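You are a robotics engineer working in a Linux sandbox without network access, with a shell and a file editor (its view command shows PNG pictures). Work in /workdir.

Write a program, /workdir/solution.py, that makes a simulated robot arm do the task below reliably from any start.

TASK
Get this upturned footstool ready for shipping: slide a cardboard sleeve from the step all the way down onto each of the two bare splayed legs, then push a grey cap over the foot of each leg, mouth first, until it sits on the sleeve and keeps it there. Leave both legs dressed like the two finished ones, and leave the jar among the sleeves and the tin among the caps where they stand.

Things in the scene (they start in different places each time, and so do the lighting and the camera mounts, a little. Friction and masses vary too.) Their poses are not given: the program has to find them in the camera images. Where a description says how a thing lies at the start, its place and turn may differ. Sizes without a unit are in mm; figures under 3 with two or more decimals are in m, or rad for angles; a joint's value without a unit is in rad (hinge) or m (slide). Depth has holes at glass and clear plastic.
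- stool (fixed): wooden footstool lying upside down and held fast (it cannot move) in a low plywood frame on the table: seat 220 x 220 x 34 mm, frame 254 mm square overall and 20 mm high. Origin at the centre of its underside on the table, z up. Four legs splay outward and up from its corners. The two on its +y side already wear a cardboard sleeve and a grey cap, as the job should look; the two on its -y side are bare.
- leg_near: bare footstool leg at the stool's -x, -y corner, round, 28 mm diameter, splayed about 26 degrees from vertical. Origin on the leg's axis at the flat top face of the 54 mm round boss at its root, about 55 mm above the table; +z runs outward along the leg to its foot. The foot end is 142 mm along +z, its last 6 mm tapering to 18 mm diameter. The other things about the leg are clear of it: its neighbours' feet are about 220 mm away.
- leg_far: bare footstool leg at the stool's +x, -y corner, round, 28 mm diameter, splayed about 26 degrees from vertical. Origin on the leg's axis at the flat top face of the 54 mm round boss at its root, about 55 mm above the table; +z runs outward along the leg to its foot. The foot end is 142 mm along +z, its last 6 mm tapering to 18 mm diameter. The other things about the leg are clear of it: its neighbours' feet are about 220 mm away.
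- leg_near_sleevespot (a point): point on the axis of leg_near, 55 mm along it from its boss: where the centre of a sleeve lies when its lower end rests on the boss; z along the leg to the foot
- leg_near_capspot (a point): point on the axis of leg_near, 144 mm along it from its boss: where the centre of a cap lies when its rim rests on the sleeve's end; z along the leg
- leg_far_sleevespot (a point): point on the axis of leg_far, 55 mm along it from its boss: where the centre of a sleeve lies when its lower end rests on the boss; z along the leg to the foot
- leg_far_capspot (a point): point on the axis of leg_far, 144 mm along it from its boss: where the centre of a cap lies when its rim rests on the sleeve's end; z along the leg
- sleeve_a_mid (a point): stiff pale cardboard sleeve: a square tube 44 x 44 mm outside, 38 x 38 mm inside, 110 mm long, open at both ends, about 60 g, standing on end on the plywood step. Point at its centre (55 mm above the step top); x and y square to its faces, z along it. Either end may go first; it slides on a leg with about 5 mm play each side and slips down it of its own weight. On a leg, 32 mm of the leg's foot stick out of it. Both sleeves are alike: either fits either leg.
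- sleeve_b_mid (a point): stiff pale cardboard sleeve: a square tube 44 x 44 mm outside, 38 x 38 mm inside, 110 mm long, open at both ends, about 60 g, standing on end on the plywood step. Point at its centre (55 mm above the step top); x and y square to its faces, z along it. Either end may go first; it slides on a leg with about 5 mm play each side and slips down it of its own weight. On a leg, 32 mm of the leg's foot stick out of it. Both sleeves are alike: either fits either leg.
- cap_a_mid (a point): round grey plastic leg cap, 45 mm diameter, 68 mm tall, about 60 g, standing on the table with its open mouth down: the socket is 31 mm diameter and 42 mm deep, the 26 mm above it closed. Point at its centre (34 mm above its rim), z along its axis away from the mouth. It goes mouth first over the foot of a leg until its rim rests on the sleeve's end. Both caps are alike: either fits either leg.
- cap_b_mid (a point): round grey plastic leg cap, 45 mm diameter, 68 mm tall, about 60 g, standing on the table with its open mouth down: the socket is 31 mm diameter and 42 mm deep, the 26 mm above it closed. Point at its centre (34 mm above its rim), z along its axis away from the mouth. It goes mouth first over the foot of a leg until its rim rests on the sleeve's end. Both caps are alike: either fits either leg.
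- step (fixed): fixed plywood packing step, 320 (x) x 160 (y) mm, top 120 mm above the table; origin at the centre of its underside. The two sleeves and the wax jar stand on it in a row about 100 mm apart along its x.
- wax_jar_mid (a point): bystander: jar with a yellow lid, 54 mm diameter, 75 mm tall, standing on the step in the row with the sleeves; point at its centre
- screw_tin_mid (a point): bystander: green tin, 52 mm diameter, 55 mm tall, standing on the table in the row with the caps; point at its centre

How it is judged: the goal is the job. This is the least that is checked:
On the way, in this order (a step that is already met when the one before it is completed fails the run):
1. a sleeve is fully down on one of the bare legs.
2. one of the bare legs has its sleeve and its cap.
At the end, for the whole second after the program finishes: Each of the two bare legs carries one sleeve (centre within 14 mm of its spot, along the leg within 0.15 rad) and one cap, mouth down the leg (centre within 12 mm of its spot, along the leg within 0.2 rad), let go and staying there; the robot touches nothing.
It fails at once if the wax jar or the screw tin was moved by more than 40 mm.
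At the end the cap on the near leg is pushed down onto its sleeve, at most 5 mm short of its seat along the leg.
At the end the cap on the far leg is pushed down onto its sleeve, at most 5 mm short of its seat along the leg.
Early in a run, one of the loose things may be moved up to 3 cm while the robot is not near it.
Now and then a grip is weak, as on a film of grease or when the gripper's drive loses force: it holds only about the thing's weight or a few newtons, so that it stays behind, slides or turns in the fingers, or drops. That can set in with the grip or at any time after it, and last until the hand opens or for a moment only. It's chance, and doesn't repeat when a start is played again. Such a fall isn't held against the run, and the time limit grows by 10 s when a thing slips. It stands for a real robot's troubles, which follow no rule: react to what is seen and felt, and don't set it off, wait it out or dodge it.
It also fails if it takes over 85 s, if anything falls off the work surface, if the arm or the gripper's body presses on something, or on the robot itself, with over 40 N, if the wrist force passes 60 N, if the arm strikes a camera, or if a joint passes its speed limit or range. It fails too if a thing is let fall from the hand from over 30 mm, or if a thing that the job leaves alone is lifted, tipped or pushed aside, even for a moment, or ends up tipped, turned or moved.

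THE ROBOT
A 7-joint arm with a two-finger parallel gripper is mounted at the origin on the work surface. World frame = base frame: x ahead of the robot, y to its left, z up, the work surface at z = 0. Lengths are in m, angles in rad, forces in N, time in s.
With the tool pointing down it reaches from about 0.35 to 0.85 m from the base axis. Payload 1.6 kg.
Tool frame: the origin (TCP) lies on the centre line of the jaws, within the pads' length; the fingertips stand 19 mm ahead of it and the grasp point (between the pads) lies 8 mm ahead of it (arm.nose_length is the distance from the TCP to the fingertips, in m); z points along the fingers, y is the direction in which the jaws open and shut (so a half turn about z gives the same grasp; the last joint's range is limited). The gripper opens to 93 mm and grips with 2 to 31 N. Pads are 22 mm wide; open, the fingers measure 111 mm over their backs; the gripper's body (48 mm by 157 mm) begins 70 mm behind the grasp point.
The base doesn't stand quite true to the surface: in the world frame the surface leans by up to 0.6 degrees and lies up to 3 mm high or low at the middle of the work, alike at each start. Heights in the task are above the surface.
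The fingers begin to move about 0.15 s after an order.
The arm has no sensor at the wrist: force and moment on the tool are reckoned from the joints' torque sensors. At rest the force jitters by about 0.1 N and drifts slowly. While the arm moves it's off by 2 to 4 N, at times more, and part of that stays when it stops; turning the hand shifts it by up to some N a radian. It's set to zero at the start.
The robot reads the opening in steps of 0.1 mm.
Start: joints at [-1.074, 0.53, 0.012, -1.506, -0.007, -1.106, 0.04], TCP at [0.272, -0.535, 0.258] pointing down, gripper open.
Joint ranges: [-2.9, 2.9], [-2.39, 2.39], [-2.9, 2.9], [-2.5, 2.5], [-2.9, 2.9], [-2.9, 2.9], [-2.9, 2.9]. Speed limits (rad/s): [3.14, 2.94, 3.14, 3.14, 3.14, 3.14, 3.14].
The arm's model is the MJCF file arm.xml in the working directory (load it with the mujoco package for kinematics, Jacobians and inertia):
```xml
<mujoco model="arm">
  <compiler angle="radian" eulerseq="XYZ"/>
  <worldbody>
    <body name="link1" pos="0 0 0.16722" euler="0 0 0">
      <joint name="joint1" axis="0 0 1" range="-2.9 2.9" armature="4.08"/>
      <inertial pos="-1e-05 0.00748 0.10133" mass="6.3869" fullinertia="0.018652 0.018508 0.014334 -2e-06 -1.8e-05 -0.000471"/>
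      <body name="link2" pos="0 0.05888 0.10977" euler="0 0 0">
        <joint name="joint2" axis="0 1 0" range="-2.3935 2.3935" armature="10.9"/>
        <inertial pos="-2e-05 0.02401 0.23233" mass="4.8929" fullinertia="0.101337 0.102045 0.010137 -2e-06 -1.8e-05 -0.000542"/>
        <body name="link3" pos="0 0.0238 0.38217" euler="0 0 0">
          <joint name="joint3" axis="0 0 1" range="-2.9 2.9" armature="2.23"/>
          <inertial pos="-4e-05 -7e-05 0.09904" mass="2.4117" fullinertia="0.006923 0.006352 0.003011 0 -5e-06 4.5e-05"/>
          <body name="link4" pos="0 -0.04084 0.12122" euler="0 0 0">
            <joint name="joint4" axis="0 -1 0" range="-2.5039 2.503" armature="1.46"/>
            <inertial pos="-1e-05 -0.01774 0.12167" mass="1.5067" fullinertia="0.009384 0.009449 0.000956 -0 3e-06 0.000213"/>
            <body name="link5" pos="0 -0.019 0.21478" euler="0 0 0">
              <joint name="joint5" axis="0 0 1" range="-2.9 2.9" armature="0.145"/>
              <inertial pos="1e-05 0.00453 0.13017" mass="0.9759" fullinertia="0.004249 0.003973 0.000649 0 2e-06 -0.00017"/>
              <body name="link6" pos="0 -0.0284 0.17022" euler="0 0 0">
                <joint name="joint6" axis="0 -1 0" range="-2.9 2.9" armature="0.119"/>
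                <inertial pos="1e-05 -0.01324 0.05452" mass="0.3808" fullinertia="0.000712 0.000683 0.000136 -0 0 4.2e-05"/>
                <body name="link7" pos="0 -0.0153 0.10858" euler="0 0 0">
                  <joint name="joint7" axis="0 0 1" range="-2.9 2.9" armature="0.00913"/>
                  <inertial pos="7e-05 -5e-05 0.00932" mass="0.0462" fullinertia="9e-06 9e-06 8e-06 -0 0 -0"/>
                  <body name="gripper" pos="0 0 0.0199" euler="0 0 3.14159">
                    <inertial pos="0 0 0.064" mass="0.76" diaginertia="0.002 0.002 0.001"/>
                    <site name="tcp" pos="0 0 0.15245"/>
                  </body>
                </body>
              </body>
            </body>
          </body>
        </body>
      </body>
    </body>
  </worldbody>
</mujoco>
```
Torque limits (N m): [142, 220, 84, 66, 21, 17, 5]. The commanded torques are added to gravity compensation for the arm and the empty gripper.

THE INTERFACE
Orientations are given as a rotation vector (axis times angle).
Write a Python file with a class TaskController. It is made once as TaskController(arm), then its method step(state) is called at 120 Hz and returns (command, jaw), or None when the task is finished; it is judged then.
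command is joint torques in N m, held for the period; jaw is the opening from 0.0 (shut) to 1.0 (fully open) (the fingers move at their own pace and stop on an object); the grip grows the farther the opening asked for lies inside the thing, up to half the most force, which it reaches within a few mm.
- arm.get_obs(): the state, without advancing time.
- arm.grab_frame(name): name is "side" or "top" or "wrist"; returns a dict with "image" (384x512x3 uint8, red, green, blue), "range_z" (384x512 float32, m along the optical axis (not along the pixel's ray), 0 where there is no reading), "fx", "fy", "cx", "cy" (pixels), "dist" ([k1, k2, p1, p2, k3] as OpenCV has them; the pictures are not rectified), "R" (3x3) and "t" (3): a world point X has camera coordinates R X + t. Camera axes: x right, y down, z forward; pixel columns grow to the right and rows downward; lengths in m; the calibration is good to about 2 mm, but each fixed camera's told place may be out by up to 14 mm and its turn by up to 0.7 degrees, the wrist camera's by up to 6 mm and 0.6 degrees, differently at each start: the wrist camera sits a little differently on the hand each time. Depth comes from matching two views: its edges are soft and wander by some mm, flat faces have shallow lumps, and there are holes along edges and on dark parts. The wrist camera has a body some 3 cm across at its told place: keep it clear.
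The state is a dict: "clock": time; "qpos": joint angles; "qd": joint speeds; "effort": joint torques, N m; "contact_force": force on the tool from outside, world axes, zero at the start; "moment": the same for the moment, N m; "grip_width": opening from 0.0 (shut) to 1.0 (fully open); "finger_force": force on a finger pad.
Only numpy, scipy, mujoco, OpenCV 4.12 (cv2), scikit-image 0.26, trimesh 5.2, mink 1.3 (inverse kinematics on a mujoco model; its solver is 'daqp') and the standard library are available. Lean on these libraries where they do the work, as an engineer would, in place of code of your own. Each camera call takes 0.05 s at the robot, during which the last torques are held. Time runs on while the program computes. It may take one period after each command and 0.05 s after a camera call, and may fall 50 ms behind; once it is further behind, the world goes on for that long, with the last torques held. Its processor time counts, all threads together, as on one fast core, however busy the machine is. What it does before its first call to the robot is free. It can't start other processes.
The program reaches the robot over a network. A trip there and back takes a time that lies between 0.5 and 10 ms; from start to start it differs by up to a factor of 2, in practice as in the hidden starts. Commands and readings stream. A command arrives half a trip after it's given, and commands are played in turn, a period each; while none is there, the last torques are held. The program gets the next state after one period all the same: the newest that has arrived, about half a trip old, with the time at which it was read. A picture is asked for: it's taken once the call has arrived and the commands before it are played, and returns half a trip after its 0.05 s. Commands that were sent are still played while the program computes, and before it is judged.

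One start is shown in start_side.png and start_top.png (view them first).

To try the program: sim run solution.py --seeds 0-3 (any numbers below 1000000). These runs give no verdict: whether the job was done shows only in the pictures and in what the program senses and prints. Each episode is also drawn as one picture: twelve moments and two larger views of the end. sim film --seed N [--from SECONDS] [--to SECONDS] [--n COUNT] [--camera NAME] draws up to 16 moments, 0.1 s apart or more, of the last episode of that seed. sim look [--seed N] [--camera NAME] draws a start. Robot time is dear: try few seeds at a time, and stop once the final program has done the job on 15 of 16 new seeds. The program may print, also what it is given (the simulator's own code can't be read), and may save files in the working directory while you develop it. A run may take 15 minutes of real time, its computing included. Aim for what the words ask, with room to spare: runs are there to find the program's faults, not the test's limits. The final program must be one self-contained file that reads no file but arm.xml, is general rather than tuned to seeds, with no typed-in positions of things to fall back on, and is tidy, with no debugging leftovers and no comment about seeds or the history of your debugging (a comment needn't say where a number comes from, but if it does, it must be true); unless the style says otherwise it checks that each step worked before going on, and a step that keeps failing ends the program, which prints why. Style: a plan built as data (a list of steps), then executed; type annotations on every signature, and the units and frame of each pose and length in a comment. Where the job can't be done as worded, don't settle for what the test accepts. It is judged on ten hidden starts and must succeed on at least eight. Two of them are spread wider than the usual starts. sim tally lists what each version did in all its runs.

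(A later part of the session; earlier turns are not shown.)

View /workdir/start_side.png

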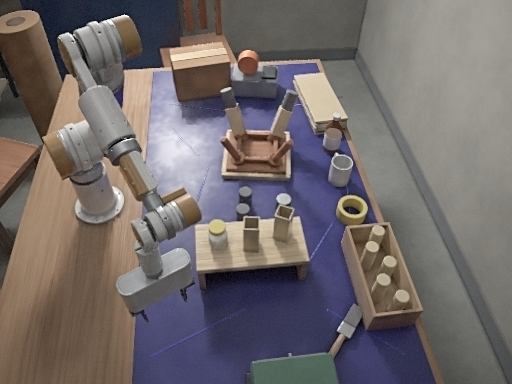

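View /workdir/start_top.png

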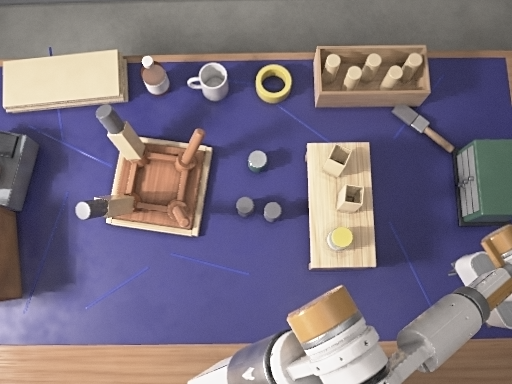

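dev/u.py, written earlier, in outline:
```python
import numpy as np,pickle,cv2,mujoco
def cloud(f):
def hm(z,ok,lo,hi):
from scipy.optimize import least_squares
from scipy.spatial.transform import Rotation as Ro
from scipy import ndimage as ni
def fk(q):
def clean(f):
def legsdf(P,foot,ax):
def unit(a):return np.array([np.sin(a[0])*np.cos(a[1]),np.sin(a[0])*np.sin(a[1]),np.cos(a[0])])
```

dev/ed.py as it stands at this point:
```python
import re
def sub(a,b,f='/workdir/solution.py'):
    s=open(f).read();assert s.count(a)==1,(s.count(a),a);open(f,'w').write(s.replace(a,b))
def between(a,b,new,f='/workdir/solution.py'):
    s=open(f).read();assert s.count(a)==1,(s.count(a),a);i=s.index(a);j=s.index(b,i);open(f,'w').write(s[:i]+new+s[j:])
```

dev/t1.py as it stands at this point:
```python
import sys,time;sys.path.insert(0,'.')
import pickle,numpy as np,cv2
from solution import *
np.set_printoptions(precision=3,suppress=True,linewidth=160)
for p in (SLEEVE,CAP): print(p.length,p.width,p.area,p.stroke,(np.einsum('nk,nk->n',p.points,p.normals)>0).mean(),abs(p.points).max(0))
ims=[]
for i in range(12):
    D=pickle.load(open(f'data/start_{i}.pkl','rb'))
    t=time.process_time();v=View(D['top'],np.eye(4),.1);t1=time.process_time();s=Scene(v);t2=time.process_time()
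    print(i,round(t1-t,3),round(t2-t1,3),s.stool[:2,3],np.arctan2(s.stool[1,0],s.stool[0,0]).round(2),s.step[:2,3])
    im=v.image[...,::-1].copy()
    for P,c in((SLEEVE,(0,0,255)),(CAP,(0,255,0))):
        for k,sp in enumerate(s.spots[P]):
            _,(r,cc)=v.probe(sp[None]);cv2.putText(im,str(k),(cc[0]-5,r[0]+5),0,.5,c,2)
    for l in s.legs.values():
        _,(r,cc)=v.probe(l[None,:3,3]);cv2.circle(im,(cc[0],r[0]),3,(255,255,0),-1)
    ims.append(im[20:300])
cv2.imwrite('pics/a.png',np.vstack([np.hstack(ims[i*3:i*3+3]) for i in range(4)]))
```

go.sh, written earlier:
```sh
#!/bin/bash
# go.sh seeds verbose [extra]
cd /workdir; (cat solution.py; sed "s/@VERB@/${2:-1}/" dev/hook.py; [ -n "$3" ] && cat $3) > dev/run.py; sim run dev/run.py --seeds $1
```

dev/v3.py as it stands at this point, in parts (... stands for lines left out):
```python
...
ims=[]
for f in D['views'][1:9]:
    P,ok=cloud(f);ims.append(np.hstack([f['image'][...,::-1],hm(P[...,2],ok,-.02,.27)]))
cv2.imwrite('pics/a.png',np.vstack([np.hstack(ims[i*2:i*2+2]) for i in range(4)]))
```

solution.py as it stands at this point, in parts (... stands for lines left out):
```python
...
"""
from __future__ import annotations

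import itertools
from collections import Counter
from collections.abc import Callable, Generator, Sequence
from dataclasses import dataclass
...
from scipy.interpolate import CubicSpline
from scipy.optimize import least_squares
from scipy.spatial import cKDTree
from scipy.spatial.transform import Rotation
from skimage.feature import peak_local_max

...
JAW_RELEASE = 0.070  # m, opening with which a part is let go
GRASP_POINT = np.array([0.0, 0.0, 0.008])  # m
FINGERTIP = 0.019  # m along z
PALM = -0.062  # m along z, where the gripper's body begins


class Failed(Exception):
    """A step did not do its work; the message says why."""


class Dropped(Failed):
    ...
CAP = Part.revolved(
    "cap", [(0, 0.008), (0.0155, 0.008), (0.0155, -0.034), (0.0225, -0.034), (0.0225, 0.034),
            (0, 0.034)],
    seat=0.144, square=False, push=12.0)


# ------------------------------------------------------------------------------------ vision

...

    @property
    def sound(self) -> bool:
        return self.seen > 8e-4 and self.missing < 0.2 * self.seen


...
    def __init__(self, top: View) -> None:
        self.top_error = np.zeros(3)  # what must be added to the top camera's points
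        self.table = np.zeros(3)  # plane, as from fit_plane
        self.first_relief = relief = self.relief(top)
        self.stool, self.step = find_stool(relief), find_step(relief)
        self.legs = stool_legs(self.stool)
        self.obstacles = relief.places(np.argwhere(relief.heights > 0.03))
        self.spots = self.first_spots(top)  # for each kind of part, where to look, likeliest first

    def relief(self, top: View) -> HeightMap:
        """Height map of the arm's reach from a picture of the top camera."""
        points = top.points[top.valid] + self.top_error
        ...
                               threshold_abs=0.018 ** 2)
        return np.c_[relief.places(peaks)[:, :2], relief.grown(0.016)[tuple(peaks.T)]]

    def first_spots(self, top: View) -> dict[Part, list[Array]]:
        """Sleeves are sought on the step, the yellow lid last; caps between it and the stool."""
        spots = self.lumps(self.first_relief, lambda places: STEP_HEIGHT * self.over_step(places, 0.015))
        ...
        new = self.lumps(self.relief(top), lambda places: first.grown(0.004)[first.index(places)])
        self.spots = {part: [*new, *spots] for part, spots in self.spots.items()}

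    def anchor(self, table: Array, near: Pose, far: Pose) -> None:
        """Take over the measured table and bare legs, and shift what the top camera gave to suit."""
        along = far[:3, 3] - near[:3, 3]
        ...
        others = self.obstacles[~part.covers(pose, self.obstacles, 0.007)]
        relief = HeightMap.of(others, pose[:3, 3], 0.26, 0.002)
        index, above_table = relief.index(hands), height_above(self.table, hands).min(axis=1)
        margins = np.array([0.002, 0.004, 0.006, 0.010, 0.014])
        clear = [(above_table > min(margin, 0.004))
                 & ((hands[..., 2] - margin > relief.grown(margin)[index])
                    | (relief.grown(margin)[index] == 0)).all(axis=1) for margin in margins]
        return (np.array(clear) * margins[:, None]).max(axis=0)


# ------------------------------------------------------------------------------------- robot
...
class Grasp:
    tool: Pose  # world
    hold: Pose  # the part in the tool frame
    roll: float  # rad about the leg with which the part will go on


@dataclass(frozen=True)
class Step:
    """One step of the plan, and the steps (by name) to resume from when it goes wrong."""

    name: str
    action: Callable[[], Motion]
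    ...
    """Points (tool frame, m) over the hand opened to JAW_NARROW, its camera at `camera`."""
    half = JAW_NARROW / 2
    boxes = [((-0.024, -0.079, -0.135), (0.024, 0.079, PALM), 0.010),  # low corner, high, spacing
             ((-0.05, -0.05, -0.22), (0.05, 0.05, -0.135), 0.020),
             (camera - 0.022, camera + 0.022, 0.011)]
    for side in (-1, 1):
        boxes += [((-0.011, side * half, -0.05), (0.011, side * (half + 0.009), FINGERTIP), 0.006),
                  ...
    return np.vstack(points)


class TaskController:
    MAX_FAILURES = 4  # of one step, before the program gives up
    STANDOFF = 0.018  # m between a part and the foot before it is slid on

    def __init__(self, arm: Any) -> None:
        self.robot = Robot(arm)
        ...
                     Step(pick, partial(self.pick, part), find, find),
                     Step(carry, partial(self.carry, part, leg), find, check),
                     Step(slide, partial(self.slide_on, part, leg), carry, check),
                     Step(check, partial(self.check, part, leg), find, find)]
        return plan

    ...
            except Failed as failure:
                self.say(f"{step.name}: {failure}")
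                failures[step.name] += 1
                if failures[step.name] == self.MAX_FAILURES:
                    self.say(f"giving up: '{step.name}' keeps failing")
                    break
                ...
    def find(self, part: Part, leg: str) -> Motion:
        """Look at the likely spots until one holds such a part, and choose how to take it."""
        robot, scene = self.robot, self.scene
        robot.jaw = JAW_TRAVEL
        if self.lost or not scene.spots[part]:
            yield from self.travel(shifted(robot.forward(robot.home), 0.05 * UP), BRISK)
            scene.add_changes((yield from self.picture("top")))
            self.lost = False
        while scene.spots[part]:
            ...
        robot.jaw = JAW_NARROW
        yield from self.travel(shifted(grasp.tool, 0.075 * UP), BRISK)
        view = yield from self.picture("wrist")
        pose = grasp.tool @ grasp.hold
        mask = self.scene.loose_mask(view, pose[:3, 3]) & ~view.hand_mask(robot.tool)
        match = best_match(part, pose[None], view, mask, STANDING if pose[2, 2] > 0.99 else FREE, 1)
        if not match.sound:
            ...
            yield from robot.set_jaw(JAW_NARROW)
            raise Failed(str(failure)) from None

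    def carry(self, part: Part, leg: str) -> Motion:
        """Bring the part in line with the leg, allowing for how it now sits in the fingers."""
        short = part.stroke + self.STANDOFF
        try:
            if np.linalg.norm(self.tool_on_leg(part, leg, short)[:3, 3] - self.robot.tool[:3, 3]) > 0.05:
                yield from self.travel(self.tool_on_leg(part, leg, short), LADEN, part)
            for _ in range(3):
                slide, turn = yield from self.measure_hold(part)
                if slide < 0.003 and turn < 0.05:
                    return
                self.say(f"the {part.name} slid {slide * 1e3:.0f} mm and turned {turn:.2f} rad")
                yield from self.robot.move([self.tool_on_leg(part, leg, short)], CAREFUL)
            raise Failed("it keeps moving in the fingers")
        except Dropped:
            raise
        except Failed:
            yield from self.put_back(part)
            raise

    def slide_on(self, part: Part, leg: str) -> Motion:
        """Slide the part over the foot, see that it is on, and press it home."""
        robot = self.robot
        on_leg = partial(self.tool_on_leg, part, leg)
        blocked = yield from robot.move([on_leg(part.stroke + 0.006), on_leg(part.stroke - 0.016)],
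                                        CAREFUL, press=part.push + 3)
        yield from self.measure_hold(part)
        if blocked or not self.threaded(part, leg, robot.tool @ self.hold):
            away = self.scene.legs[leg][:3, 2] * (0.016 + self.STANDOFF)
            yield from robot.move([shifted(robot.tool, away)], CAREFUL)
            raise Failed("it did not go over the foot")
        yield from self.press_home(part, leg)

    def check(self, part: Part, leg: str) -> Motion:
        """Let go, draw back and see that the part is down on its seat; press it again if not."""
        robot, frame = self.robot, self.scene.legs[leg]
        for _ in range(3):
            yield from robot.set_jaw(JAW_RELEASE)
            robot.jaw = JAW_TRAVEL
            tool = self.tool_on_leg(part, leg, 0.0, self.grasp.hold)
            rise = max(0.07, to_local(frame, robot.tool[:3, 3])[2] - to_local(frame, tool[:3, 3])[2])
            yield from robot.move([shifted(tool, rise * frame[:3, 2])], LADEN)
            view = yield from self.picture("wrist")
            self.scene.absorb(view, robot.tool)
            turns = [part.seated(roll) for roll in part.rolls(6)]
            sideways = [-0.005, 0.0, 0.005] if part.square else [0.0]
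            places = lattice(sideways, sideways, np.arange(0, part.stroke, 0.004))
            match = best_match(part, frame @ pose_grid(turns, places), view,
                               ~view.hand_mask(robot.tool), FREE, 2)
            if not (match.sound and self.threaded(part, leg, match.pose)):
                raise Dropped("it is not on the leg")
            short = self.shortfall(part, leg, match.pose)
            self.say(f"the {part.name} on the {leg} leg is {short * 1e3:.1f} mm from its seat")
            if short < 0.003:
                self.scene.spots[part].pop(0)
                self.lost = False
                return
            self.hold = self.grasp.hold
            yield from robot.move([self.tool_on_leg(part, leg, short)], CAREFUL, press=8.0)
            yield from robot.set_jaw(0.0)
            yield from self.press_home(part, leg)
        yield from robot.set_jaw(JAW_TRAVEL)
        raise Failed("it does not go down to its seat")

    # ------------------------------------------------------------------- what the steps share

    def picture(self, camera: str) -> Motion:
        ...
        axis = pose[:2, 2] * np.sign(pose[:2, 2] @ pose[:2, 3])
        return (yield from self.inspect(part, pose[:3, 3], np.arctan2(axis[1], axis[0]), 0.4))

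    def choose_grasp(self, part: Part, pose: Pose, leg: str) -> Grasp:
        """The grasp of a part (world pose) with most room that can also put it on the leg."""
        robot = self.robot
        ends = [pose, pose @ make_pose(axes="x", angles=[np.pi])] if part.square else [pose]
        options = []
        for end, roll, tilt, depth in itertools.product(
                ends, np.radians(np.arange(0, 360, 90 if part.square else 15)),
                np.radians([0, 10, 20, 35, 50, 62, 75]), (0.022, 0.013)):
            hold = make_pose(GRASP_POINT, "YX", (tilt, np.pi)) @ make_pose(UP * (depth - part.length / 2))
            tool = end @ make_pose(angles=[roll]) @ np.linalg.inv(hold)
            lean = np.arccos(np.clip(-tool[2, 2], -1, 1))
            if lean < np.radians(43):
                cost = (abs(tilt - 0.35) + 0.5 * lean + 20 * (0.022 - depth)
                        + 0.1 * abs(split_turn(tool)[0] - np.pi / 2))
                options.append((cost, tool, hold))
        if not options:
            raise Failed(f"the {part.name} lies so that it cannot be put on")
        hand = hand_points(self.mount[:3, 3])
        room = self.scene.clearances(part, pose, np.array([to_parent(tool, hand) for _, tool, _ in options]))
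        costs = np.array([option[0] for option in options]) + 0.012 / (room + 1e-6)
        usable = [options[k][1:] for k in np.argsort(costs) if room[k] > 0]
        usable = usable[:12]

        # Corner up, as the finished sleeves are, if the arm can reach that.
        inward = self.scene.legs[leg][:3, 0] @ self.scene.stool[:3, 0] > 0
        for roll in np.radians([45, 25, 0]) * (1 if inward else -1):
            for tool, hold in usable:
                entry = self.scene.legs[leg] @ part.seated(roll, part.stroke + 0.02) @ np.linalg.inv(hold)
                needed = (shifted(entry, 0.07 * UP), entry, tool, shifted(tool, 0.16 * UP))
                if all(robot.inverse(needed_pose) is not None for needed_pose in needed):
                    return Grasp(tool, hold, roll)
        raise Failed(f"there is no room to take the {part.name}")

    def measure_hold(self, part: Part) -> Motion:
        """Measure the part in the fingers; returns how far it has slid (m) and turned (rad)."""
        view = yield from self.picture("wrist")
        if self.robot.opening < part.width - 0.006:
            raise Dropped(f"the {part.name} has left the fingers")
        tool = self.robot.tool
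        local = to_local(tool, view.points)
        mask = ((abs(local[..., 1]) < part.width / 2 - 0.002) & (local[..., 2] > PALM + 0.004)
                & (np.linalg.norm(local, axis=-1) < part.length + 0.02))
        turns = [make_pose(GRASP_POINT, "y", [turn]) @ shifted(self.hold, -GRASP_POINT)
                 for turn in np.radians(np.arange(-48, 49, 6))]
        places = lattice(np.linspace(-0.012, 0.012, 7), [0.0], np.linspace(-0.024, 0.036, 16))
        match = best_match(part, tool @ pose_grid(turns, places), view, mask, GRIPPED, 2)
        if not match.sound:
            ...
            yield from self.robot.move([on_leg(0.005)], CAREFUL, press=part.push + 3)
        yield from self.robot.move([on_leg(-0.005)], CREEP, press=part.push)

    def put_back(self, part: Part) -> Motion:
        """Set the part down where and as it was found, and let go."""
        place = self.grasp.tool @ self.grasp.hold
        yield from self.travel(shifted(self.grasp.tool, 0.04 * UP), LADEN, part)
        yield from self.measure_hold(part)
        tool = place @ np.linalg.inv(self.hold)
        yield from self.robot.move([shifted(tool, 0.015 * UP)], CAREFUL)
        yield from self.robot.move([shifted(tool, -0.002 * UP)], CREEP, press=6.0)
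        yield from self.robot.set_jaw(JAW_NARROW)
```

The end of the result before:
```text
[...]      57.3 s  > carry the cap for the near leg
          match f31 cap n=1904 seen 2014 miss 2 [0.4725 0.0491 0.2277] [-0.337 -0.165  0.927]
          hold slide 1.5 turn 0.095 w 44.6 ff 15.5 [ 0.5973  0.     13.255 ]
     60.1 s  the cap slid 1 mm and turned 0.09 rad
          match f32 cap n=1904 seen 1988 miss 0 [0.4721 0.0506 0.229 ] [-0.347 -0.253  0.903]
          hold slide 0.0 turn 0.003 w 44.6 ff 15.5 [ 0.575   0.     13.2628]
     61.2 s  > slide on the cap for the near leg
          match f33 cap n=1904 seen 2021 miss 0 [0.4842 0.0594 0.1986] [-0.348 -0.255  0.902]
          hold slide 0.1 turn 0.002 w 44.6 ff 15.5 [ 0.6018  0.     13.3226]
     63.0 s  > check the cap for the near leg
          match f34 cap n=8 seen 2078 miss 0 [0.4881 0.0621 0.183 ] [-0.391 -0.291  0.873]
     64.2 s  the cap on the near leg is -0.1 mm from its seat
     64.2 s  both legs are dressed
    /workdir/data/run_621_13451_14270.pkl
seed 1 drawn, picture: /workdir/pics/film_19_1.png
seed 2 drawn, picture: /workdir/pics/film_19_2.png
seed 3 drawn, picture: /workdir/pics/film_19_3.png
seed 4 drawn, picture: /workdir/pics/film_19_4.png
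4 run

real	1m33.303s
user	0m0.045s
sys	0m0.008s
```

```bash
cd /workdir; cat > dev/plot.py <<'E'
import sys,pickle,glob;import numpy as np,cv2
from u import fk
rows=[]
for fn in sys.argv[1:]:
    R=pickle.load(open(fn,'rb'));L=np.array(R['log']);t=L[:,0];W=1900;sx=W/max(66,t[-1])
    im=np.full((420,W,3),255,np.uint8)
    def pl(y,y0,s,c): cv2.polylines(im,[np.c_[t*sx,y0-y*s].astype(np.int32)],False,c)
    for k,(tt,n) in enumerate(R['ev']): cv2.line(im,(int(tt*sx),0),(int(tt*sx),420),(200,200,200));cv2.putText(im,n[:5],(int(tt*sx),12+k%2*12),0,.4,(0,0,0))
    for g in(-10,0,10,20): pl(t*0+g,150,5,(225,225,225))
    for k,c in enumerate([(0,0,255),(0,160,0),(255,0,0)]): pl(L[:,15+k],150,5,c)
    pl(L[:,19],310,4,(0,0,0));pl(L[:,18]*93,310,1,(255,0,255))
    e=np.array([np.linalg.norm(fk(a[1:8])[1]-fk(a[8:15])[1]) for a in L]);pl(e*1e3,415,10,(0,120,255))
    rows.append(im)
cv2.imwrite('pics/a.png',np.vstack(rows))
E
python dev/plot.py data/run_*
```

View /workdir/pics/a.png

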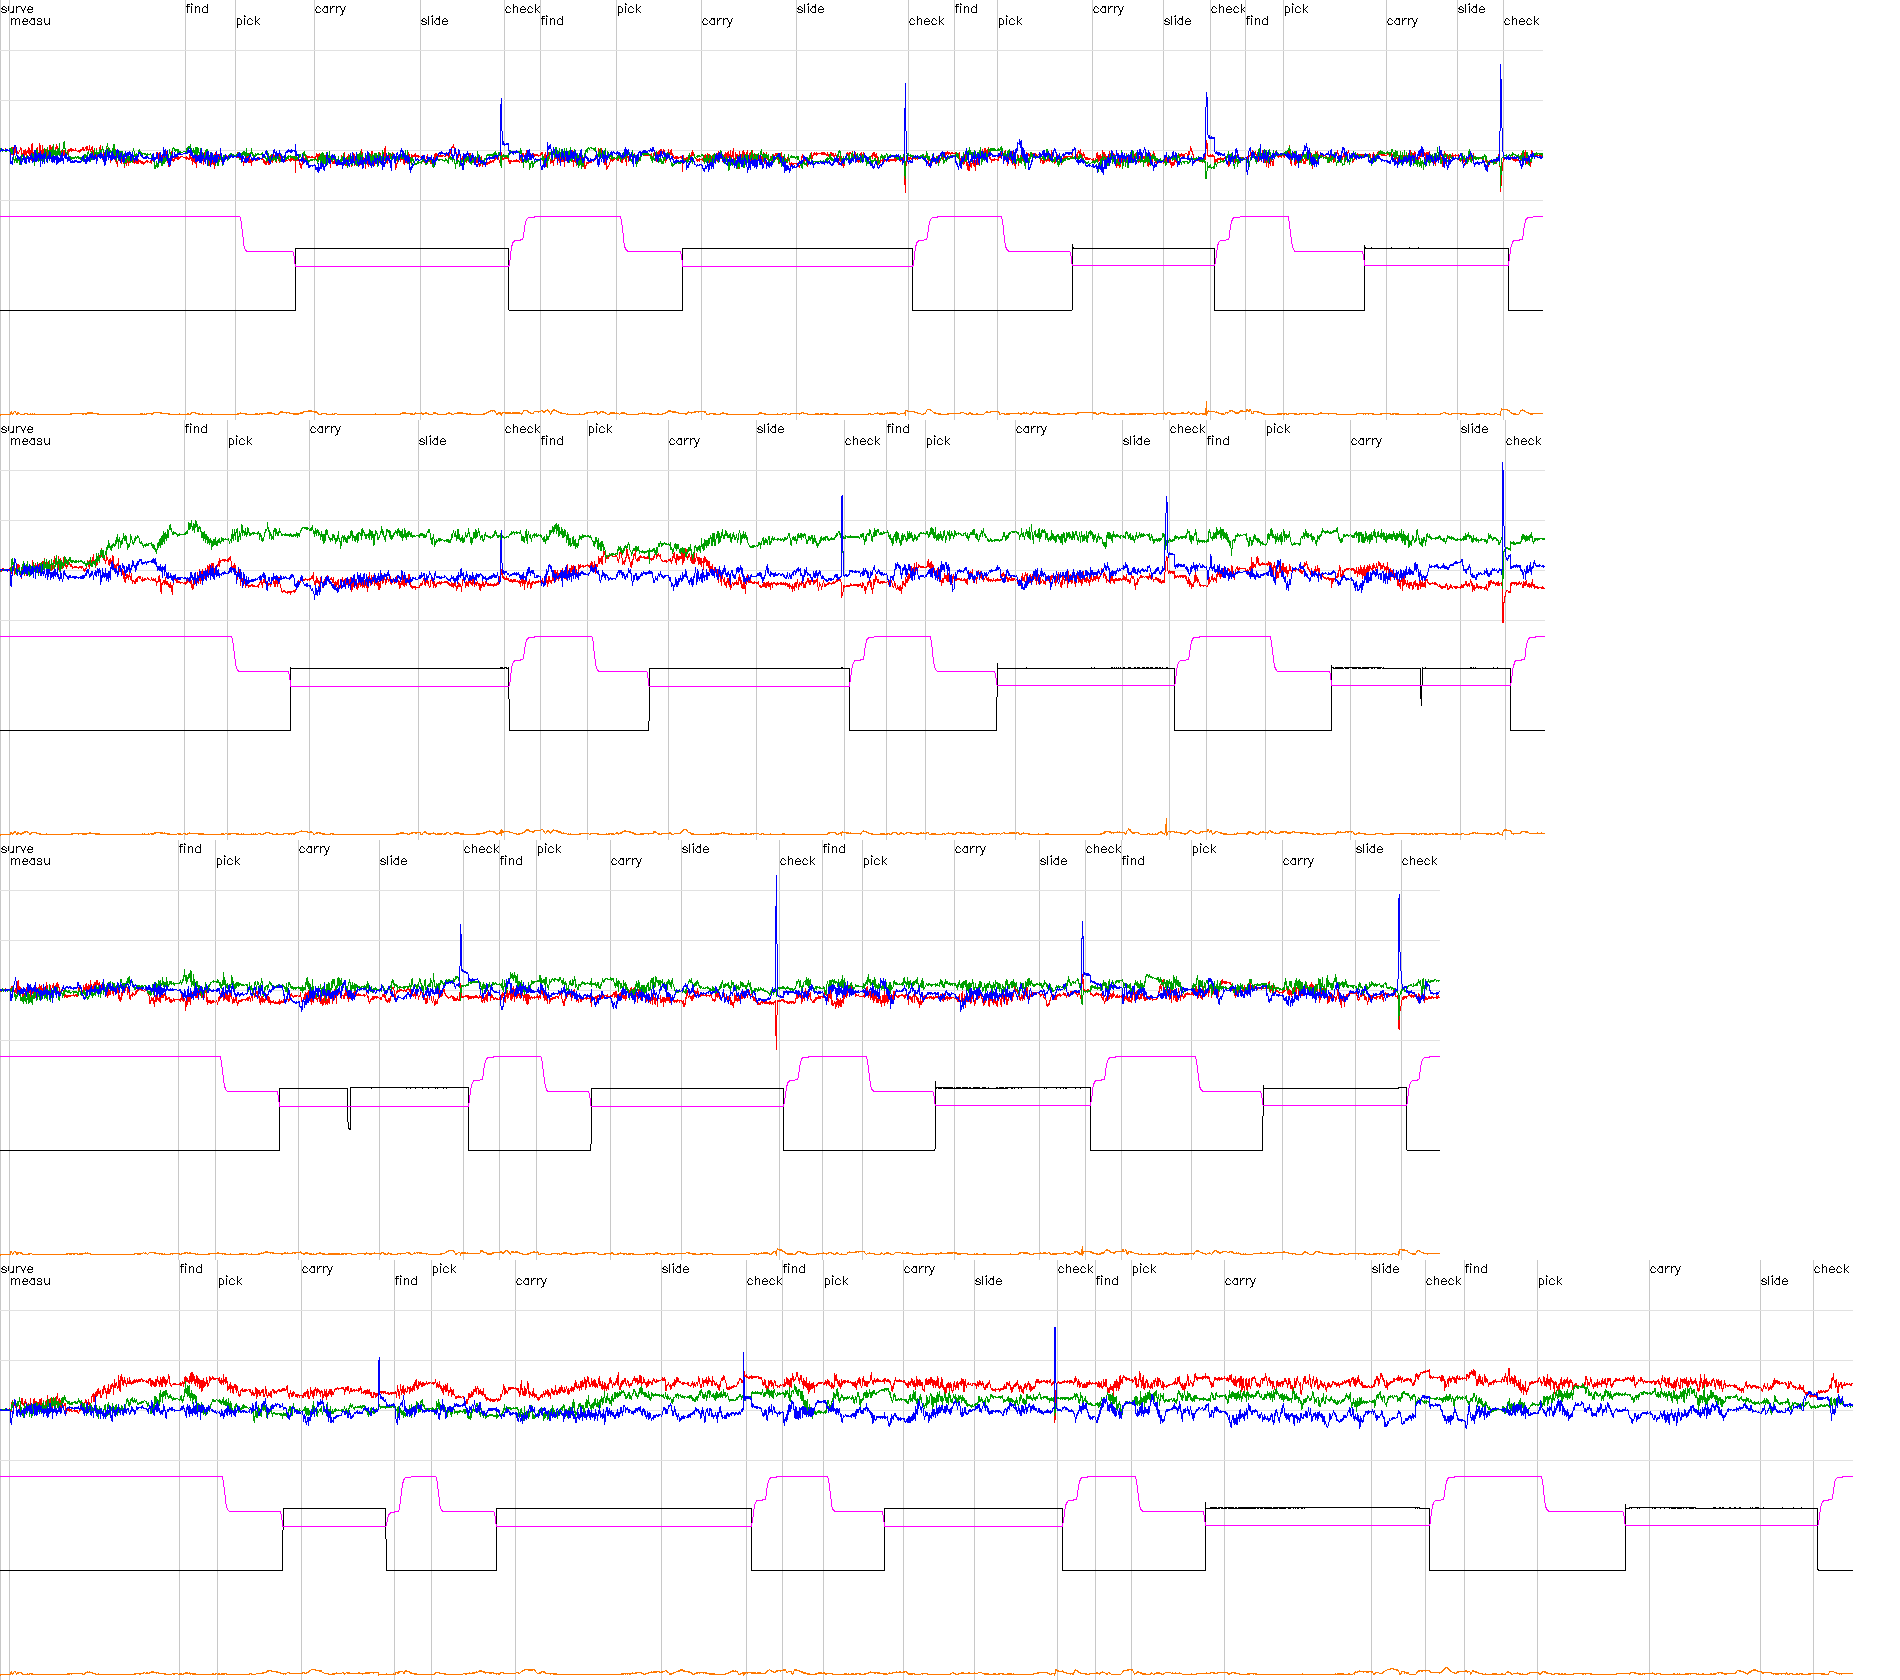

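```bash
cd /workdir; cat > dev/e4.py <<'E'
from ed import *
sub("self.missing < 0.2 * self.seen","self.missing < 0.1 * self.seen")
sub('''        self.first_relief = relief = self.relief(top)
        self.stool, self.step = find_stool(relief), find_step(relief)
        self.legs = stool_legs(self.stool)
        self.obstacles = relief.places(np.argwhere(relief.heights > 0.03))
        self.spots = self.first_spots(top)  # for each kind of part, where to look, likeliest first
''','''        self.first_relief = relief = self.relief(top)
        self.stool, self.step = find_stool(relief), find_step(relief)
        self.legs = stool_legs(self.stool)
        self.obstacles = relief.places(np.argwhere(relief.heights > 0.03))
        self.spots: dict[Part, list[Array]] = {}  # where to look for each kind, likeliest first
        self.list_spots(top)
''')
between('    def first_spots(','    def anchor(','''    def list_spots(self, top: View) -> None:
        """List where to look for parts, from a picture of the top camera.

        Whatever has appeared since the first picture comes first. After that, sleeves are sought
        on the step (the jar with its bright lid last) and caps between the step and the stool.
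        """
        relief, first = self.relief(top), self.first_relief
        new = self.lumps(relief, lambda places: first.grown(0.004)[first.index(places)])
        old = self.lumps(relief, lambda places: STEP_HEIGHT * self.over_step(places, 0.015))
        old = old[(cdist(old[:, :2], new[:, :2]) > 0.03).all(axis=1)]
        on_step = self.over_step(old, 0.0)
        points = top.points[top.valid]
        saturation = cv2.cvtColor(top.image, cv2.COLOR_RGB2HSV)[..., 1][top.valid]
        middle = (self.stool[:3, 3] + self.step[:3, 3]) / 2

        def colourfulness(spot: Array) -> float:
            distance = np.linalg.norm(points + self.top_error - spot, axis=1)
            return saturation[np.argpartition(distance, 100)[:100]].mean()

        sleeves = sorted(old[on_step], key=colourfulness)
        caps = sorted(old[~on_step & (old[:, 2] < STEP_HEIGHT)],
                      key=lambda spot: np.linalg.norm((spot - middle)[:2]))
        self.spots = {SLEEVE: [*new, *sleeves], CAP: [*new, *caps[:4]]}

    def strike_off(self, place: Array) -> None:
        """Stop looking for parts at a place from which one has been taken."""
        self.spots = {part: [spot for spot in spots if np.linalg.norm((spot - place)[:2]) > 0.03]
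                      for part, spots in self.spots.items()}

''')
sub("from scipy.spatial.transform","from scipy.spatial.distance import cdist\nfrom scipy.spatial.transform")
sub("scene.add_changes(","scene.list_spots(")
sub('''        robot.jaw = JAW_TRAVEL
        if self.lost''','''        if self.lost''')
sub('''        clear = [(above_table > min(margin, 0.004))
                 & ((hands[..., 2] - margin > relief.grown(margin)[index])
                    | (relief.grown(margin)[index] == 0)).all(axis=1) for margin in margins]
        return (np.array(clear) * margins[:, None]).max(axis=0)
''','''        room = np.zeros(len(hands))
        for margin in (0.002, 0.004, 0.006, 0.010, 0.014):
            below = relief.grown(margin)[index]
            room[((hands[..., 2] - margin > below) | (below == 0)).all(axis=1)] = margin
        return room * (above_table > 0.003)

    def room_at_leg(self, name: str, hand: Array) -> float:
        """Room (m) between hand points at one leg and the other legs, dressed, or the rails."""
        room = height_above(self.table, hand).min() - STOOL_RAIL_HEIGHT
        for other in self.legs.keys() - {name}:
            local = to_local(self.legs[other], hand)
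            local[:, 2] = (local[:, 2] - CAP_OVERHANG).clip(0)
            room = min(room, np.linalg.norm(local, axis=1).min() - SLEEVE.width / np.sqrt(2))
        return room
''')
sub('''        margins = np.array([0.002, 0.004, 0.006, 0.010, 0.014])
''','')
sub('''    seat=0.144, square=False, push=12.0)
''','''    seat=0.144, square=False, push=12.0)
CAP_OVERHANG = CAP.seat + CAP.length / 2 - LEG_LENGTH  # m by which a seated cap tops the foot
''')
between('    def choose_grasp(','    def measure_hold(','''    def choose_grasp(self, part: Part, pose: Pose, leg: str) -> Grasp:
        """The best grasp of a part (world pose), for taking it and for putting it on the leg."""
        hand = hand_points(self.mount[:3, 3])
        ends = [pose, pose @ make_pose(axes="x", angles=[np.pi])] if part.square else [pose]
        sides = [end @ make_pose(angles=[roll]) for end in ends
                 for roll in np.radians(np.arange(0, 360, 90 if part.square else 15))]
        options: list[tuple[float, Grasp]] = []
        for hold_cost, hold in possible_holds(part):
            tools = [tool for tool in sides @ np.linalg.inv(hold) if -tool[2, 2] > np.cos(MAX_LEAN)]
            placing = self.choose_roll(part, hold, leg, hand) if tools else None
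            for tool in tools if placing else []:
                cost = (hold_cost + placing[0] + 3 * max(0.0, np.arccos(-tool[2, 2] - 1e-9) - 0.45)
                        + 0.1 * abs(split_turn(tool)[0] - np.pi / 2))
                options.append((cost, Grasp(tool, hold, placing[1])))
        if not options:
            raise Failed(f"the {part.name} lies so that it cannot be put on")
        hands = np.array([to_parent(grasp.tool, hand) for _, grasp in options])
        room = self.scene.clearances(part, pose, hands)
        for k in np.argsort([cost for cost, _ in options] + 0.012 / (room + 1e-6))[:12]:
            grasp = options[k][1]
            lifted = shifted(grasp.tool, (CEILING + part.length / 2 - pose[2, 3]) * UP)
            if room[k] > 0 and all(self.robot.inverse(tool) is not None for tool in (grasp.tool, lifted)):
                return grasp
        raise Failed(f"there is no room to take the {part.name}")

    def choose_roll(self, part: Part, hold: Pose, leg: str, hand: Array) -> tuple[float, float] | None:
        """Cost and roll (rad about the leg) of the best way to put on a part held so (tool frame).

        Corner up, as the finished sleeves are, is best unless it stretches the arm.
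        """
        frame = self.scene.legs[leg]
        toward_seat = np.sign(frame[:3, 0] @ self.scene.stool[:3, 0])
        choices = []
        for roll in np.radians([45, 25, 0]) * toward_seat:
            home, entry = (frame @ part.seated(roll, short) @ np.linalg.inv(hold)
                           for short in (0.0, part.stroke + STANDOFF))
            joints = self.robot.inverse(shifted(entry, (CEILING - FOOT_HEIGHT) * UP))
            if joints is not None and self.scene.room_at_leg(leg, to_parent(home, hand)) > 0.02:
                stretch = max(0.0, joints[3] + 0.7)
                choices.append((0.5 * (np.pi / 4 - abs(roll)) + 3 * stretch, roll))
                if not stretch:
                    break
        return min(choices, default=None)

''')
sub('''class TaskController:
    MAX_FAILURES = 4  # of one step, before the program gives up
    STANDOFF = 0.018  # m between a part and the foot before it is slid on
''','''def possible_holds(part: Part) -> list[tuple[float, Pose]]:
    """Ways to hold a part near its trailing end: a cost and its pose in the tool frame.

    A slight tilt toward the camera is best: the camera sees the part's side, and the hand stays
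    nearly upright at the leg. Large tilts serve for a part that lies on its side.
    """
    overhang = max(0.0, part.stroke - part.length)  # m of foot that comes out of the trailing end
    holds = []
    for tilt, depth in itertools.product(np.radians([0, 10, 20, 35, 50, 62, 75, 88]),
                                         (0.013, 0.022, part.length / 2)):  # m from that end
        behind = (depth + overhang) * np.cos(tilt) + part.width / 2 * np.sin(tilt)
        if GRASP_POINT[2] - behind > PALM + 0.008 and (depth < 0.03 or tilt > 1):
            hold = make_pose(GRASP_POINT, "YX", (tilt, np.pi)) @ make_pose(UP * (depth - part.length / 2))
            holds.append((0.6 * abs(tilt - 0.35) + (0.0 if depth == 0.022 else 0.25), hold))
    return holds


class TaskController:
''')
sub('''PALM = -0.062  # m along z, where the gripper's body begins
''','''PALM = -0.062  # m along z, where the gripper's body begins

MAX_LEAN = np.radians(43)  # rad of the hand from vertical when it takes a part
STANDOFF = 0.010  # m along the leg between a part and the foot before it is slid on
MAX_FAILURES = 4  # of one step, before the program gives up
''')
sub("self.MAX_FAILURES","MAX_FAILURES")
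sub('''             ((-0.05, -0.05, -0.22), (0.05, 0.05, -0.135), 0.020),
''','''             ((-0.05, -0.05, -0.33), (0.05, 0.05, -0.135), 0.025),
''')
between('    def carry(','    # ------------------------------------------------------------------- what','''    def carry(self, part: Part, leg: str) -> Motion:
        """Bring the part over the foot, allowing for how it now sits in the fingers."""
        def over_foot() -> Pose:
            return shifted(self.tool_on_leg(part, leg, part.stroke + STANDOFF), 0.03 * UP)

        try:
            yield from self.travel(over_foot(), LADEN, part)
            for _ in range(3):
                slide, turn = yield from self.measure_hold(part)
                if slide < 0.003 and turn < 0.05:
                    return
                self.say(f"the {part.name} slid {slide * 1e3:.0f} mm and turned {turn:.2f} rad")
                yield from self.robot.move([over_foot()], CAREFUL)
            raise Failed("it keeps moving in the fingers")
        except Dropped:
            raise
        except Failed:
            yield from self.put_back(part)
            raise

    def slide_on(self, part: Part, leg: str) -> Motion:
        """Put the part over the foot, see that the leg is inside it, and press it home."""
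        robot = self.robot
        before, over = (self.tool_on_leg(part, leg, part.stroke + gap) for gap in (STANDOFF, -0.016))
        try:
            yield from robot.move([before, over], CAREFUL, press=part.push + 3)
            yield from self.measure_hold(part)
            if not self.threaded(part, leg, robot.tool @ self.hold):
                raise Failed("it did not go over the foot")
        except Dropped:
            raise
        except Failed:
            yield from robot.move([shifted(before, 0.01 * self.scene.legs[leg][:3, 2])], CAREFUL)
            raise
        yield from self.press_home(part, leg)

    def check(self, part: Part, leg: str) -> Motion:
        """Let go, draw back and see that the part is down on its seat; press it again if not."""
        robot, frame = self.robot, self.scene.legs[leg]
        yield from robot.set_jaw(JAW_RELEASE)
        self.hold = self.grasp.hold
        short = self.shortfall(part, leg, robot.tool @ self.hold)
        yield from robot.move([self.tool_on_leg(part, leg, max(0.07, short))], LADEN)
        view = yield from self.picture("wrist")
        self.scene.absorb(view, robot.tool)
        turns = [part.seated(roll) for roll in part.rolls(6)]
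        sideways = [-0.005, 0.0, 0.005] if part.square else [0.0]
        places = lattice(sideways, sideways, np.arange(0, part.stroke, 0.004))
        match = best_match(part, frame @ pose_grid(turns, places), view,
                           ~view.hand_mask(robot.tool), FREE, 2)
        if not (match.sound and self.threaded(part, leg, match.pose)):
            raise Dropped("it is not on the leg")
        short = self.shortfall(part, leg, match.pose)
        if short > 0.003:
            yield from robot.move([self.tool_on_leg(part, leg, short)], CAREFUL, press=8.0)
            yield from robot.set_jaw(0.0)
            yield from self.press_home(part, leg)
            raise Failed(f"it was {short * 1e3:.0f} mm short of its seat")
        self.say(f"the {part.name} is on the {leg} leg, {short * 1e3:.1f} mm from its seat and "
                 f"{axis_angle(frame, match.pose):.2f} rad off the leg's axis")
        self.scene.strike_off(self.grasp.part[:3, 3])
        self.lost = False

''')
sub("Step(check, partial(self.check, part, leg), find, find)","Step(check, partial(self.check, part, leg), check, find)")
sub('''    roll: float  # rad about the leg with which the part will go on
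''','''    roll: float  # rad about the leg with which the part will go on

    @property
    def part(self) -> Pose:
        """Where the part is (world) when it is taken."""
        return self.tool @ self.hold
''')
sub("        pose = grasp.tool @ grasp.hold\n","        pose = grasp.part\n")
between('    def put_back(','            yield from self.robot.set_jaw(JAW_NARROW)' if 0 else '        yield from self.robot.set_jaw(JAW_NARROW)\n','''    def put_back(self, part: Part) -> Motion:
        """Set the part down where and as it was found, and let go."""
        yield from self.travel(shifted(self.grasp.tool, 0.04 * UP), LADEN, part)
        with contextlib.suppress(Failed):
            yield from self.measure_hold(part)
        tool = self.grasp.part @ np.linalg.inv(self.hold)
        yield from self.robot.move([shifted(tool, 0.012 * UP)], CAREFUL, press=8.0)
        yield from self.robot.move([shifted(tool, -0.002 * UP)], CREEP, press=6.0)
''')
sub("import itertools\n","import contextlib\nimport itertools\n")
E
python dev/e4.py; python dev/t1.py | tail -12
cat > dev/drop.py <<'E'

# dev fault injection: let go of the part at a chosen moment of the first carry of a kind
_T=TaskController
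class TaskController(_T):
    done=False;t1=None
    def tamper(s,st):
        if s.done or not s.cur.startswith('carry the '+KIND): return
        if s.t1 is None:
            s.t1=st['clock']+np.random.default_rng(int(s.scene.stool[0,3]*1e6)).uniform(*WHEN)
        if st['clock']>s.t1+LAST: s.robot.jaw=0.;s.done=True
        elif st['clock']>s.t1:
            if s.robot.jaw==0: s.say(f'INJECT at {s.robot.tool[:3,3]}')
            s.robot.jaw=JAW
E
(cat dev/drop.py; echo "KIND='sleeve';WHEN=(.5,2.3);LAST=.6;JAW=.047") > dev/x.py; rm data/run_*;  dev/go.sh 5-6 1 dev/x.py | grep -v "> \(survey\|measure\)" | cut -c1-150
```

```text
0 0.021 0.112 [0.592 0.162] -0.23 [ 0.538 -0.349]
1 0.012 0.107 [0.583 0.146] -0.15 [ 0.566 -0.284]
2 0.008 0.102 [0.513 0.229] 0.03 [ 0.541 -0.388]
3 0.01 0.104 [0.534 0.21 ] 0.17 [ 0.542 -0.292]
4 0.008 0.11 [0.616 0.153] -0.2 [ 0.537 -0.303]
5 0.01 0.106 [0.606 0.23 ] -0.14 [ 0.539 -0.32 ]
6 0.008 0.1 [0.586 0.207] -0.05 [ 0.513 -0.362]
7 0.008 0.102 [0.577 0.235] -0.07 [ 0.521 -0.337]
8 0.008 0.103 [0.538 0.173] 0.05 [ 0.524 -0.335]
9 0.011 0.102 [0.549 0.244] 0.1 [ 0.532 -0.278]
10 0.009 0.111 [0.531 0.155] -0.16 [ 0.456 -0.269]
11 0.009 0.113 [0.525 0.22 ] -0.1 [ 0.533 -0.324]
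seed 5: ran (66.87 s, 0.55 s of it while the program computed)
  peaks (forces smoothed over 0.04 s; joint_speed as a share of its limit): {'wrist_N': 5.13, 'joint_speed': 0.7}
  printed:
      6.4 s  cal [-1.3562  4.0207  0.0402] [ 1.9669  1.6716 -4.8332] table [-2.8942 -4.9474  3.1979] top [-5.4833  9.3753]
      6.4 s  legs [0.4797 0.1354 0.1819] [0.7067 0.1183 0.1814] d 0.2276 splay [0.4496 0.4569] ang 0.6355
      6.5 s  > find the sleeve for the far leg
          match f5 sleeve n=1008 seen 1963 miss 0 [ 0.6432 -0.3028  0.1751] [0. 0. 1.]
          grasp tilt 10 yaw 108 roll -0 at [ 0.6428 -0.3015  0.2249]
      8.1 s  > pick the sleeve for the far leg
          match f6 sleeve n=1 seen 2524 miss 0 [ 0.6434 -0.3031  0.1749] [-0.  0.  1.]
          match f7 sleeve n=1904 seen 3054 miss 0 [ 0.6432 -0.3036  0.1931] [-0.001  0.004  1.   ]
          hold slide 0.3 turn 0.003 w 43.9 ff 15.5 [ 0.0287 -0.     41.7049]
     11.1 s  > carry the sleeve for the far leg
     13.1 s  INJECT at [0.7333 0.0562 0.3641]
     13.9 s  carry the sleeve for the far leg: the sleeve has left the fingers
     14.0 s  > check the sleeve for the far leg
          match f9 sleeve n=1944 seen 1840 miss 639 [0.7062 0.1264 0.1639] [ 0.607 -0.461  0.647]
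     14.9 s  check the sleeve for the far leg: it is not on the leg
     15.0 s  > find the sleeve for the far leg
          match f11 sleeve n=1008 seen 335 miss 1442 [0.7395 0.111  0.185 ] [0. 0. 1.]
          match f11 sleeve n=1917 seen 510 miss 755 [0.7655 0.0831 0.1822] [-0.393  0.536  0.747]
          match f12 sleeve n=786 seen 2634 miss 10 [ 0.5427 -0.3188  0.1754] [0. 0. 1.]
          grasp tilt 20 yaw -17 roll -0 at [ 0.5453 -0.3196  0.2159]
     23.5 s  > pick the sleeve for the far leg
          match f13 sleeve n=1 seen 3179 miss 0 [ 0.5424 -0.3197  0.176 ] [ 0. -0.  1.]
          match f14 sleeve n=1904 seen 3511 miss 0 [ 0.5423 -0.3197  0.1934] [0.002 0.    1.   ]
          hold slide 0.5 turn 0.002 w 43.8 ff 15.5 [ 0.1119  0.     33.4449]
     26.5 s  > carry the sleeve for the far leg
          match f15 sleeve n=1904 seen 3493 miss 0 [0.7238 0.0988 0.2706] [ 0.316 -0.352  0.881]
          hold slide 0.2 turn 0.031 w 43.8 ff 15.5 [-0.0343 -0.     33.5734]
     29.9 s  > slide on the sleeve for the far leg
          match f16 sleeve n=1904 seen 4022 miss 26 [0.7095 0.1149 0.2288] [ 0.52  -0.58   0.627]
          hold slide 3.2 turn 0.434 w 43.8 ff 15.5 [-2.9917 -0.     32.313 ]
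     31.4 s  slide on the sleeve for the far leg: it did not go over the foot
     31.5 s  > carry the sleeve for the far leg
          match f17 sleeve n=1904 seen 3970 miss 0 [0.7239 0.0991 0.2693] [ 0.322 -0.359  0.876]
          hold slide 2.0 turn 0.045 w 43.8 ff 15.5 [-3.2702 -0.     34.2658]
     33.0 s  > slide on the sleeve for the far leg
          match f18 sleeve n=1904 seen 4511 miss 12 [0.7099 0.115  0.2282] [ 0.524 -0.586  0.618]
          hold slide 1.9 turn 0.448 w 43.8 ff 15.5 [-4.9214 -0.     35.1545]
     34.6 s  slide on the sleeve for the far leg: it did not go over the foot
     34.6 s  > carry the sleeve for the far leg
          match f19 sleeve n=1904 seen 4527 miss 12 [0.7255 0.0977 0.2706] [ 0.306 -0.341  0.889]
          hold slide 0.4 turn 0.021 w 43.8 ff 15.5 [-5.0515 -0.     35.5719]
     36.3 s  > slide on the sleeve for the far leg
          match f20 sleeve n=1904 seen 3596 miss 0 [0.7128 0.1117 0.2313] [ 0.526 -0.589  0.614]
          hold slide 3.9 turn 0.453 w 43.8 ff 15.5 [-5.6867 -0.     31.6947]
     37.9 s  slide on the sleeve for the far leg: it did not go over the foot
     37.9 s  > carry the sleeve for the far leg
          match f21 sleeve n=1904 seen 3308 miss 0 [0.7268 0.0964 0.2755] [ 0.313 -0.349  0.883]
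          hold slide 4.0 turn 0.036 w 43.8 ff 15.5 [-5.6915 -0.     27.6572]
     39.5 s  the sleeve slid 4 mm and turned 0.04 rad
          match f22 sleeve n=1904 seen 3379 miss 0 [0.7226 0.1002 0.266 ] [ 0.338 -0.378  0.862]
          hold slide 6.0 turn 0.076 w 43.8 ff 15.5 [-5.7518 -0.     33.6567]
     40.0 s  the sleeve slid 6 mm and turned 0.08 rad
          match f23 sleeve n=1904 seen 3593 miss 0 [0.7247 0.0981 0.2657] [ 0.295 -0.329  0.897]
          hold slide 3.3 turn 0.003 w 43.8 ff 15.5 [-5.7507 -0.     36.9487]
     40.6 s  the sleeve slid 3 mm and turned 0.00 rad
          match f24 sleeve n=1904 seen 3628 miss 0 [ 0.5778 -0.3307  0.2537] [-0.955  0.296  0.032]
          hold slide 0.1 turn 0.001 w 43.8 ff 15.5 [-5.6913 -0.     36.8601]
     45.0 s  carry the sleeve for the far leg: cannot reach [ 0.544 -0.32   0.222]
     45.0 s  > find the sleeve for the far leg
          match f26 sleeve n=876 seen 998 miss 141 [ 0.607  -0.6597  0.0801] [0. 0. 1.]
          match f26 sleeve n=2727 seen 4787 miss 82 [ 0.6065 -0.6925  0.1133] [ 0.169  0.986 -0.005]
     48.1 s  find the sleeve for the far leg: there is no room to take the sleeve
     48.3 s  > find the sleeve for the far leg
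          match f27 sleeve n=858 seen 1628 miss 68 [ 0.6312 -0.6596  0.0802] [0. 0. 1.]
     48.8 s  find the sleeve for the far leg: there is no room to take the sleeve
     48.8 s  > find the sleeve for the far leg
          match f28 sleeve n=636 seen 787 miss 60 [ 0.6297 -0.6577  0.08  ] [0. 0. 1.]
          match f28 sleeve n=1053 seen 883 miss 464 [ 0.6439 -0.6925  0.1139] [ 0.012  1.    -0.026]
          match f29 sleeve n=198 seen 2085 miss 620 [ 0.8715 -0.2714  0.0656] [0. 0. 1.]
          match f29 sleeve n=864 seen 1748 miss 1162 [ 0.8579 -0.2708  0.0736] [-0.935  0.01   0.354]
          match f30 sleeve n=351 seen 102 miss 948 [ 0.646  -0.09    0.0478] [ 0.51   0.857 -0.078]
          match f33 sleeve n=678 seen 1696 miss 119 [ 0.5882 -0.6587  0.0803] [0. 0. 1.]
     57.3 s  find the sleeve for the far leg: there is no room to take the sleeve
     57.4 s  > find the sleeve for the far leg
          match f34 sleeve n=270 seen 1381 miss 1415 [ 0.8431 -0.4599  0.0662] [0. 0. 1.]
          match f34 sleeve n=1161 seen 259 miss 1040 [ 0.7975 -0.4452  0.0798] [-0.321  0.946  0.052]
          match f35 sleeve n=642 seen 370 miss 0 [ 0.8415 -0.3496  0.0662] [0. 0. 1.]
          match f35 sleeve n=1053 seen 452 miss 536 [ 0.8597 -0.3548  0.1002] [-0.789  0.613 -0.044]
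          match f36 sleeve n=1080 seen 113 miss 645 [0.8418 0.0311 0.0583] [-0.308  0.634  0.709]
          match f37 sleeve n=660 seen 1742 miss 152 [ 0.5079 -0.6585  0.0806] [0. 0. 1.]
     65.4 s  find the sleeve for the far leg: there is no room to take the sleeve
     65.4 s  giving up: 'find the sleeve for the far leg' keeps failing
    /workdir/data/run_602_20951_14476.pkl
seed 6: ran (54.07 s, 0.53 s of it while the program computed)
  peaks (forces smoothed over 0.04 s; joint_speed as a share of its limit): {'wrist_N': 5.14, 'joint_speed': 0.7}
  printed:
      6.3 s  cal [-1.556  -1.4527  5.6539] [5.385  3.3689 3.5884] table [-3.0694 -4.8264  3.4157] top [1.0605 8.924 ]
      6.3 s  legs [0.4667 0.106  0.182 ] [0.6936 0.0959 0.1816] d 0.2271 splay [0.4499 0.4526] ang 0.6286
      6.4 s  > find the sleeve for the far leg
          match f5 sleeve n=972 seen 2229 miss 0 [ 0.6109 -0.3394  0.1752] [0. 0. 1.]
          grasp tilt 20 yaw 15 roll -0 at [ 0.6136 -0.3387  0.2157]
      8.0 s  > pick the sleeve for the far leg
          match f6 sleeve n=1 seen 3095 miss 0 [ 0.611  -0.34    0.1754] [0. 0. 1.]
          match f7 sleeve n=1904 seen 3550 miss 5 [ 0.6109 -0.34    0.193 ] [0.005 0.001 1.   ]
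          hold slide 0.2 turn 0.005 w 43.8 ff 15.5 [-0.0025 -0.     33.2272]
     10.7 s  > carry the sleeve for the far leg
     12.2 s  INJECT at [ 0.6714 -0.1274  0.3564]
     13.5 s  carry the sleeve for the far leg: the sleeve has left the fingers
     13.6 s  > check the sleeve for the far leg
          match f9 sleeve n=1944 seen 720 miss 1640 [0.6666 0.1155 0.0951] [ 0.216 -0.412  0.885]
     14.5 s  check the sleeve for the far leg: it is not on the leg
     14.6 s  > find the sleeve for the far leg
          match f11 sleeve n=786 seen 358 miss 157 [ 0.4175 -0.3624  0.1425] [0. 0. 1.]
          match f11 sleeve n=1593 seen 1598 miss 2720 [ 0.4026 -0.3812  0.1755] [ 0.811  0.585 -0.007]
          match f13 sleeve n=738 seen 1923 miss 11 [ 0.5124 -0.3668  0.1757] [0. 0. 1.]
          grasp tilt 20 yaw 109 roll -0 at [ 0.5115 -0.3642  0.2162]
     23.3 s  > pick the sleeve for the far leg
          match f14 sleeve n=1 seen 3091 miss 0 [ 0.5128 -0.3672  0.1761] [ 0. -0.  1.]
          match f15 sleeve n=1904 seen 3558 miss 5 [ 0.5126 -0.3677  0.1935] [-0.001  0.004  1.   ]
          hold slide 0.5 turn 0.004 w 43.9 ff 15.4 [ 0.0807  0.     33.4742]
     26.3 s  > carry the sleeve for the far leg
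          match f16 sleeve n=1904 seen 3511 miss 0 [0.7132 0.0749 0.2702] [ 0.299 -0.318  0.899]
          hold slide 0.2 turn 0.000 w 43.9 ff 15.4 [ 0.1987 -0.     33.3814]
     29.3 s  > slide on the sleeve for the far leg
          match f17 sleeve n=1904 seen 3516 miss 0 [0.7052 0.0834 0.2166] [ 0.3   -0.317  0.9  ]
          hold slide 0.1 turn 0.001 w 43.9 ff 15.4 [ 0.1732 -0.     33.465 ]
     32.4 s  > check the sleeve for the far leg
          match f18 sleeve n=1944 seen 2103 miss 29 [0.6719 0.1213 0.1011] [ 0.263 -0.355  0.897]
     33.6 s  the sleeve is on the far leg, 0.0 mm from its seat and 0.05 rad off the leg's axis
     33.6 s  > find the sleeve for the near leg
          match f20 sleeve n=1350 seen 846 miss 0 [ 0.5913 -0.7116  0.0806] [0. 0. 1.]
     37.9 s  find the sleeve for the near leg: there is no room to take the sleeve
     37.9 s  > find the sleeve for the near leg
          match f22 sleeve n=240 seen 236 miss 293 [0.8677 0.1693 0.1129] [0. 0. 1.]
          match f22 sleeve n=3591 seen 5385 miss 85 [0.8017 0.1313 0.0214] [0.788 0.616 0.001]
     47.3 s  find the sleeve for the near leg: there is no room to take the sleeve
     47.6 s  > find the sleeve for the near leg
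          match f23 sleeve n=2970 seen 4851 miss 0 [0.797  0.1272 0.0215] [ 0.799  0.601 -0.011]
     48.5 s  find the sleeve for the near leg: there is no room to take the sleeve
     48.7 s  > find the sleeve for the near leg
          match f24 sleeve n=1242 seen 1990 miss 94 [ 0.6249 -0.6588  0.0802] [0. 0. 1.]
     52.6 s  find the sleeve for the near leg: there is no room to take the sleeve
     52.6 s  giving up: 'find the sleeve for the near leg' keeps failing
    /workdir/data/run_585_20952_14449.pkl
seed 5 drawn, picture: /workdir/pics/film_21_5.png
seed 6 drawn, picture: /workdir/pics/film_21_6.png
2 run
```

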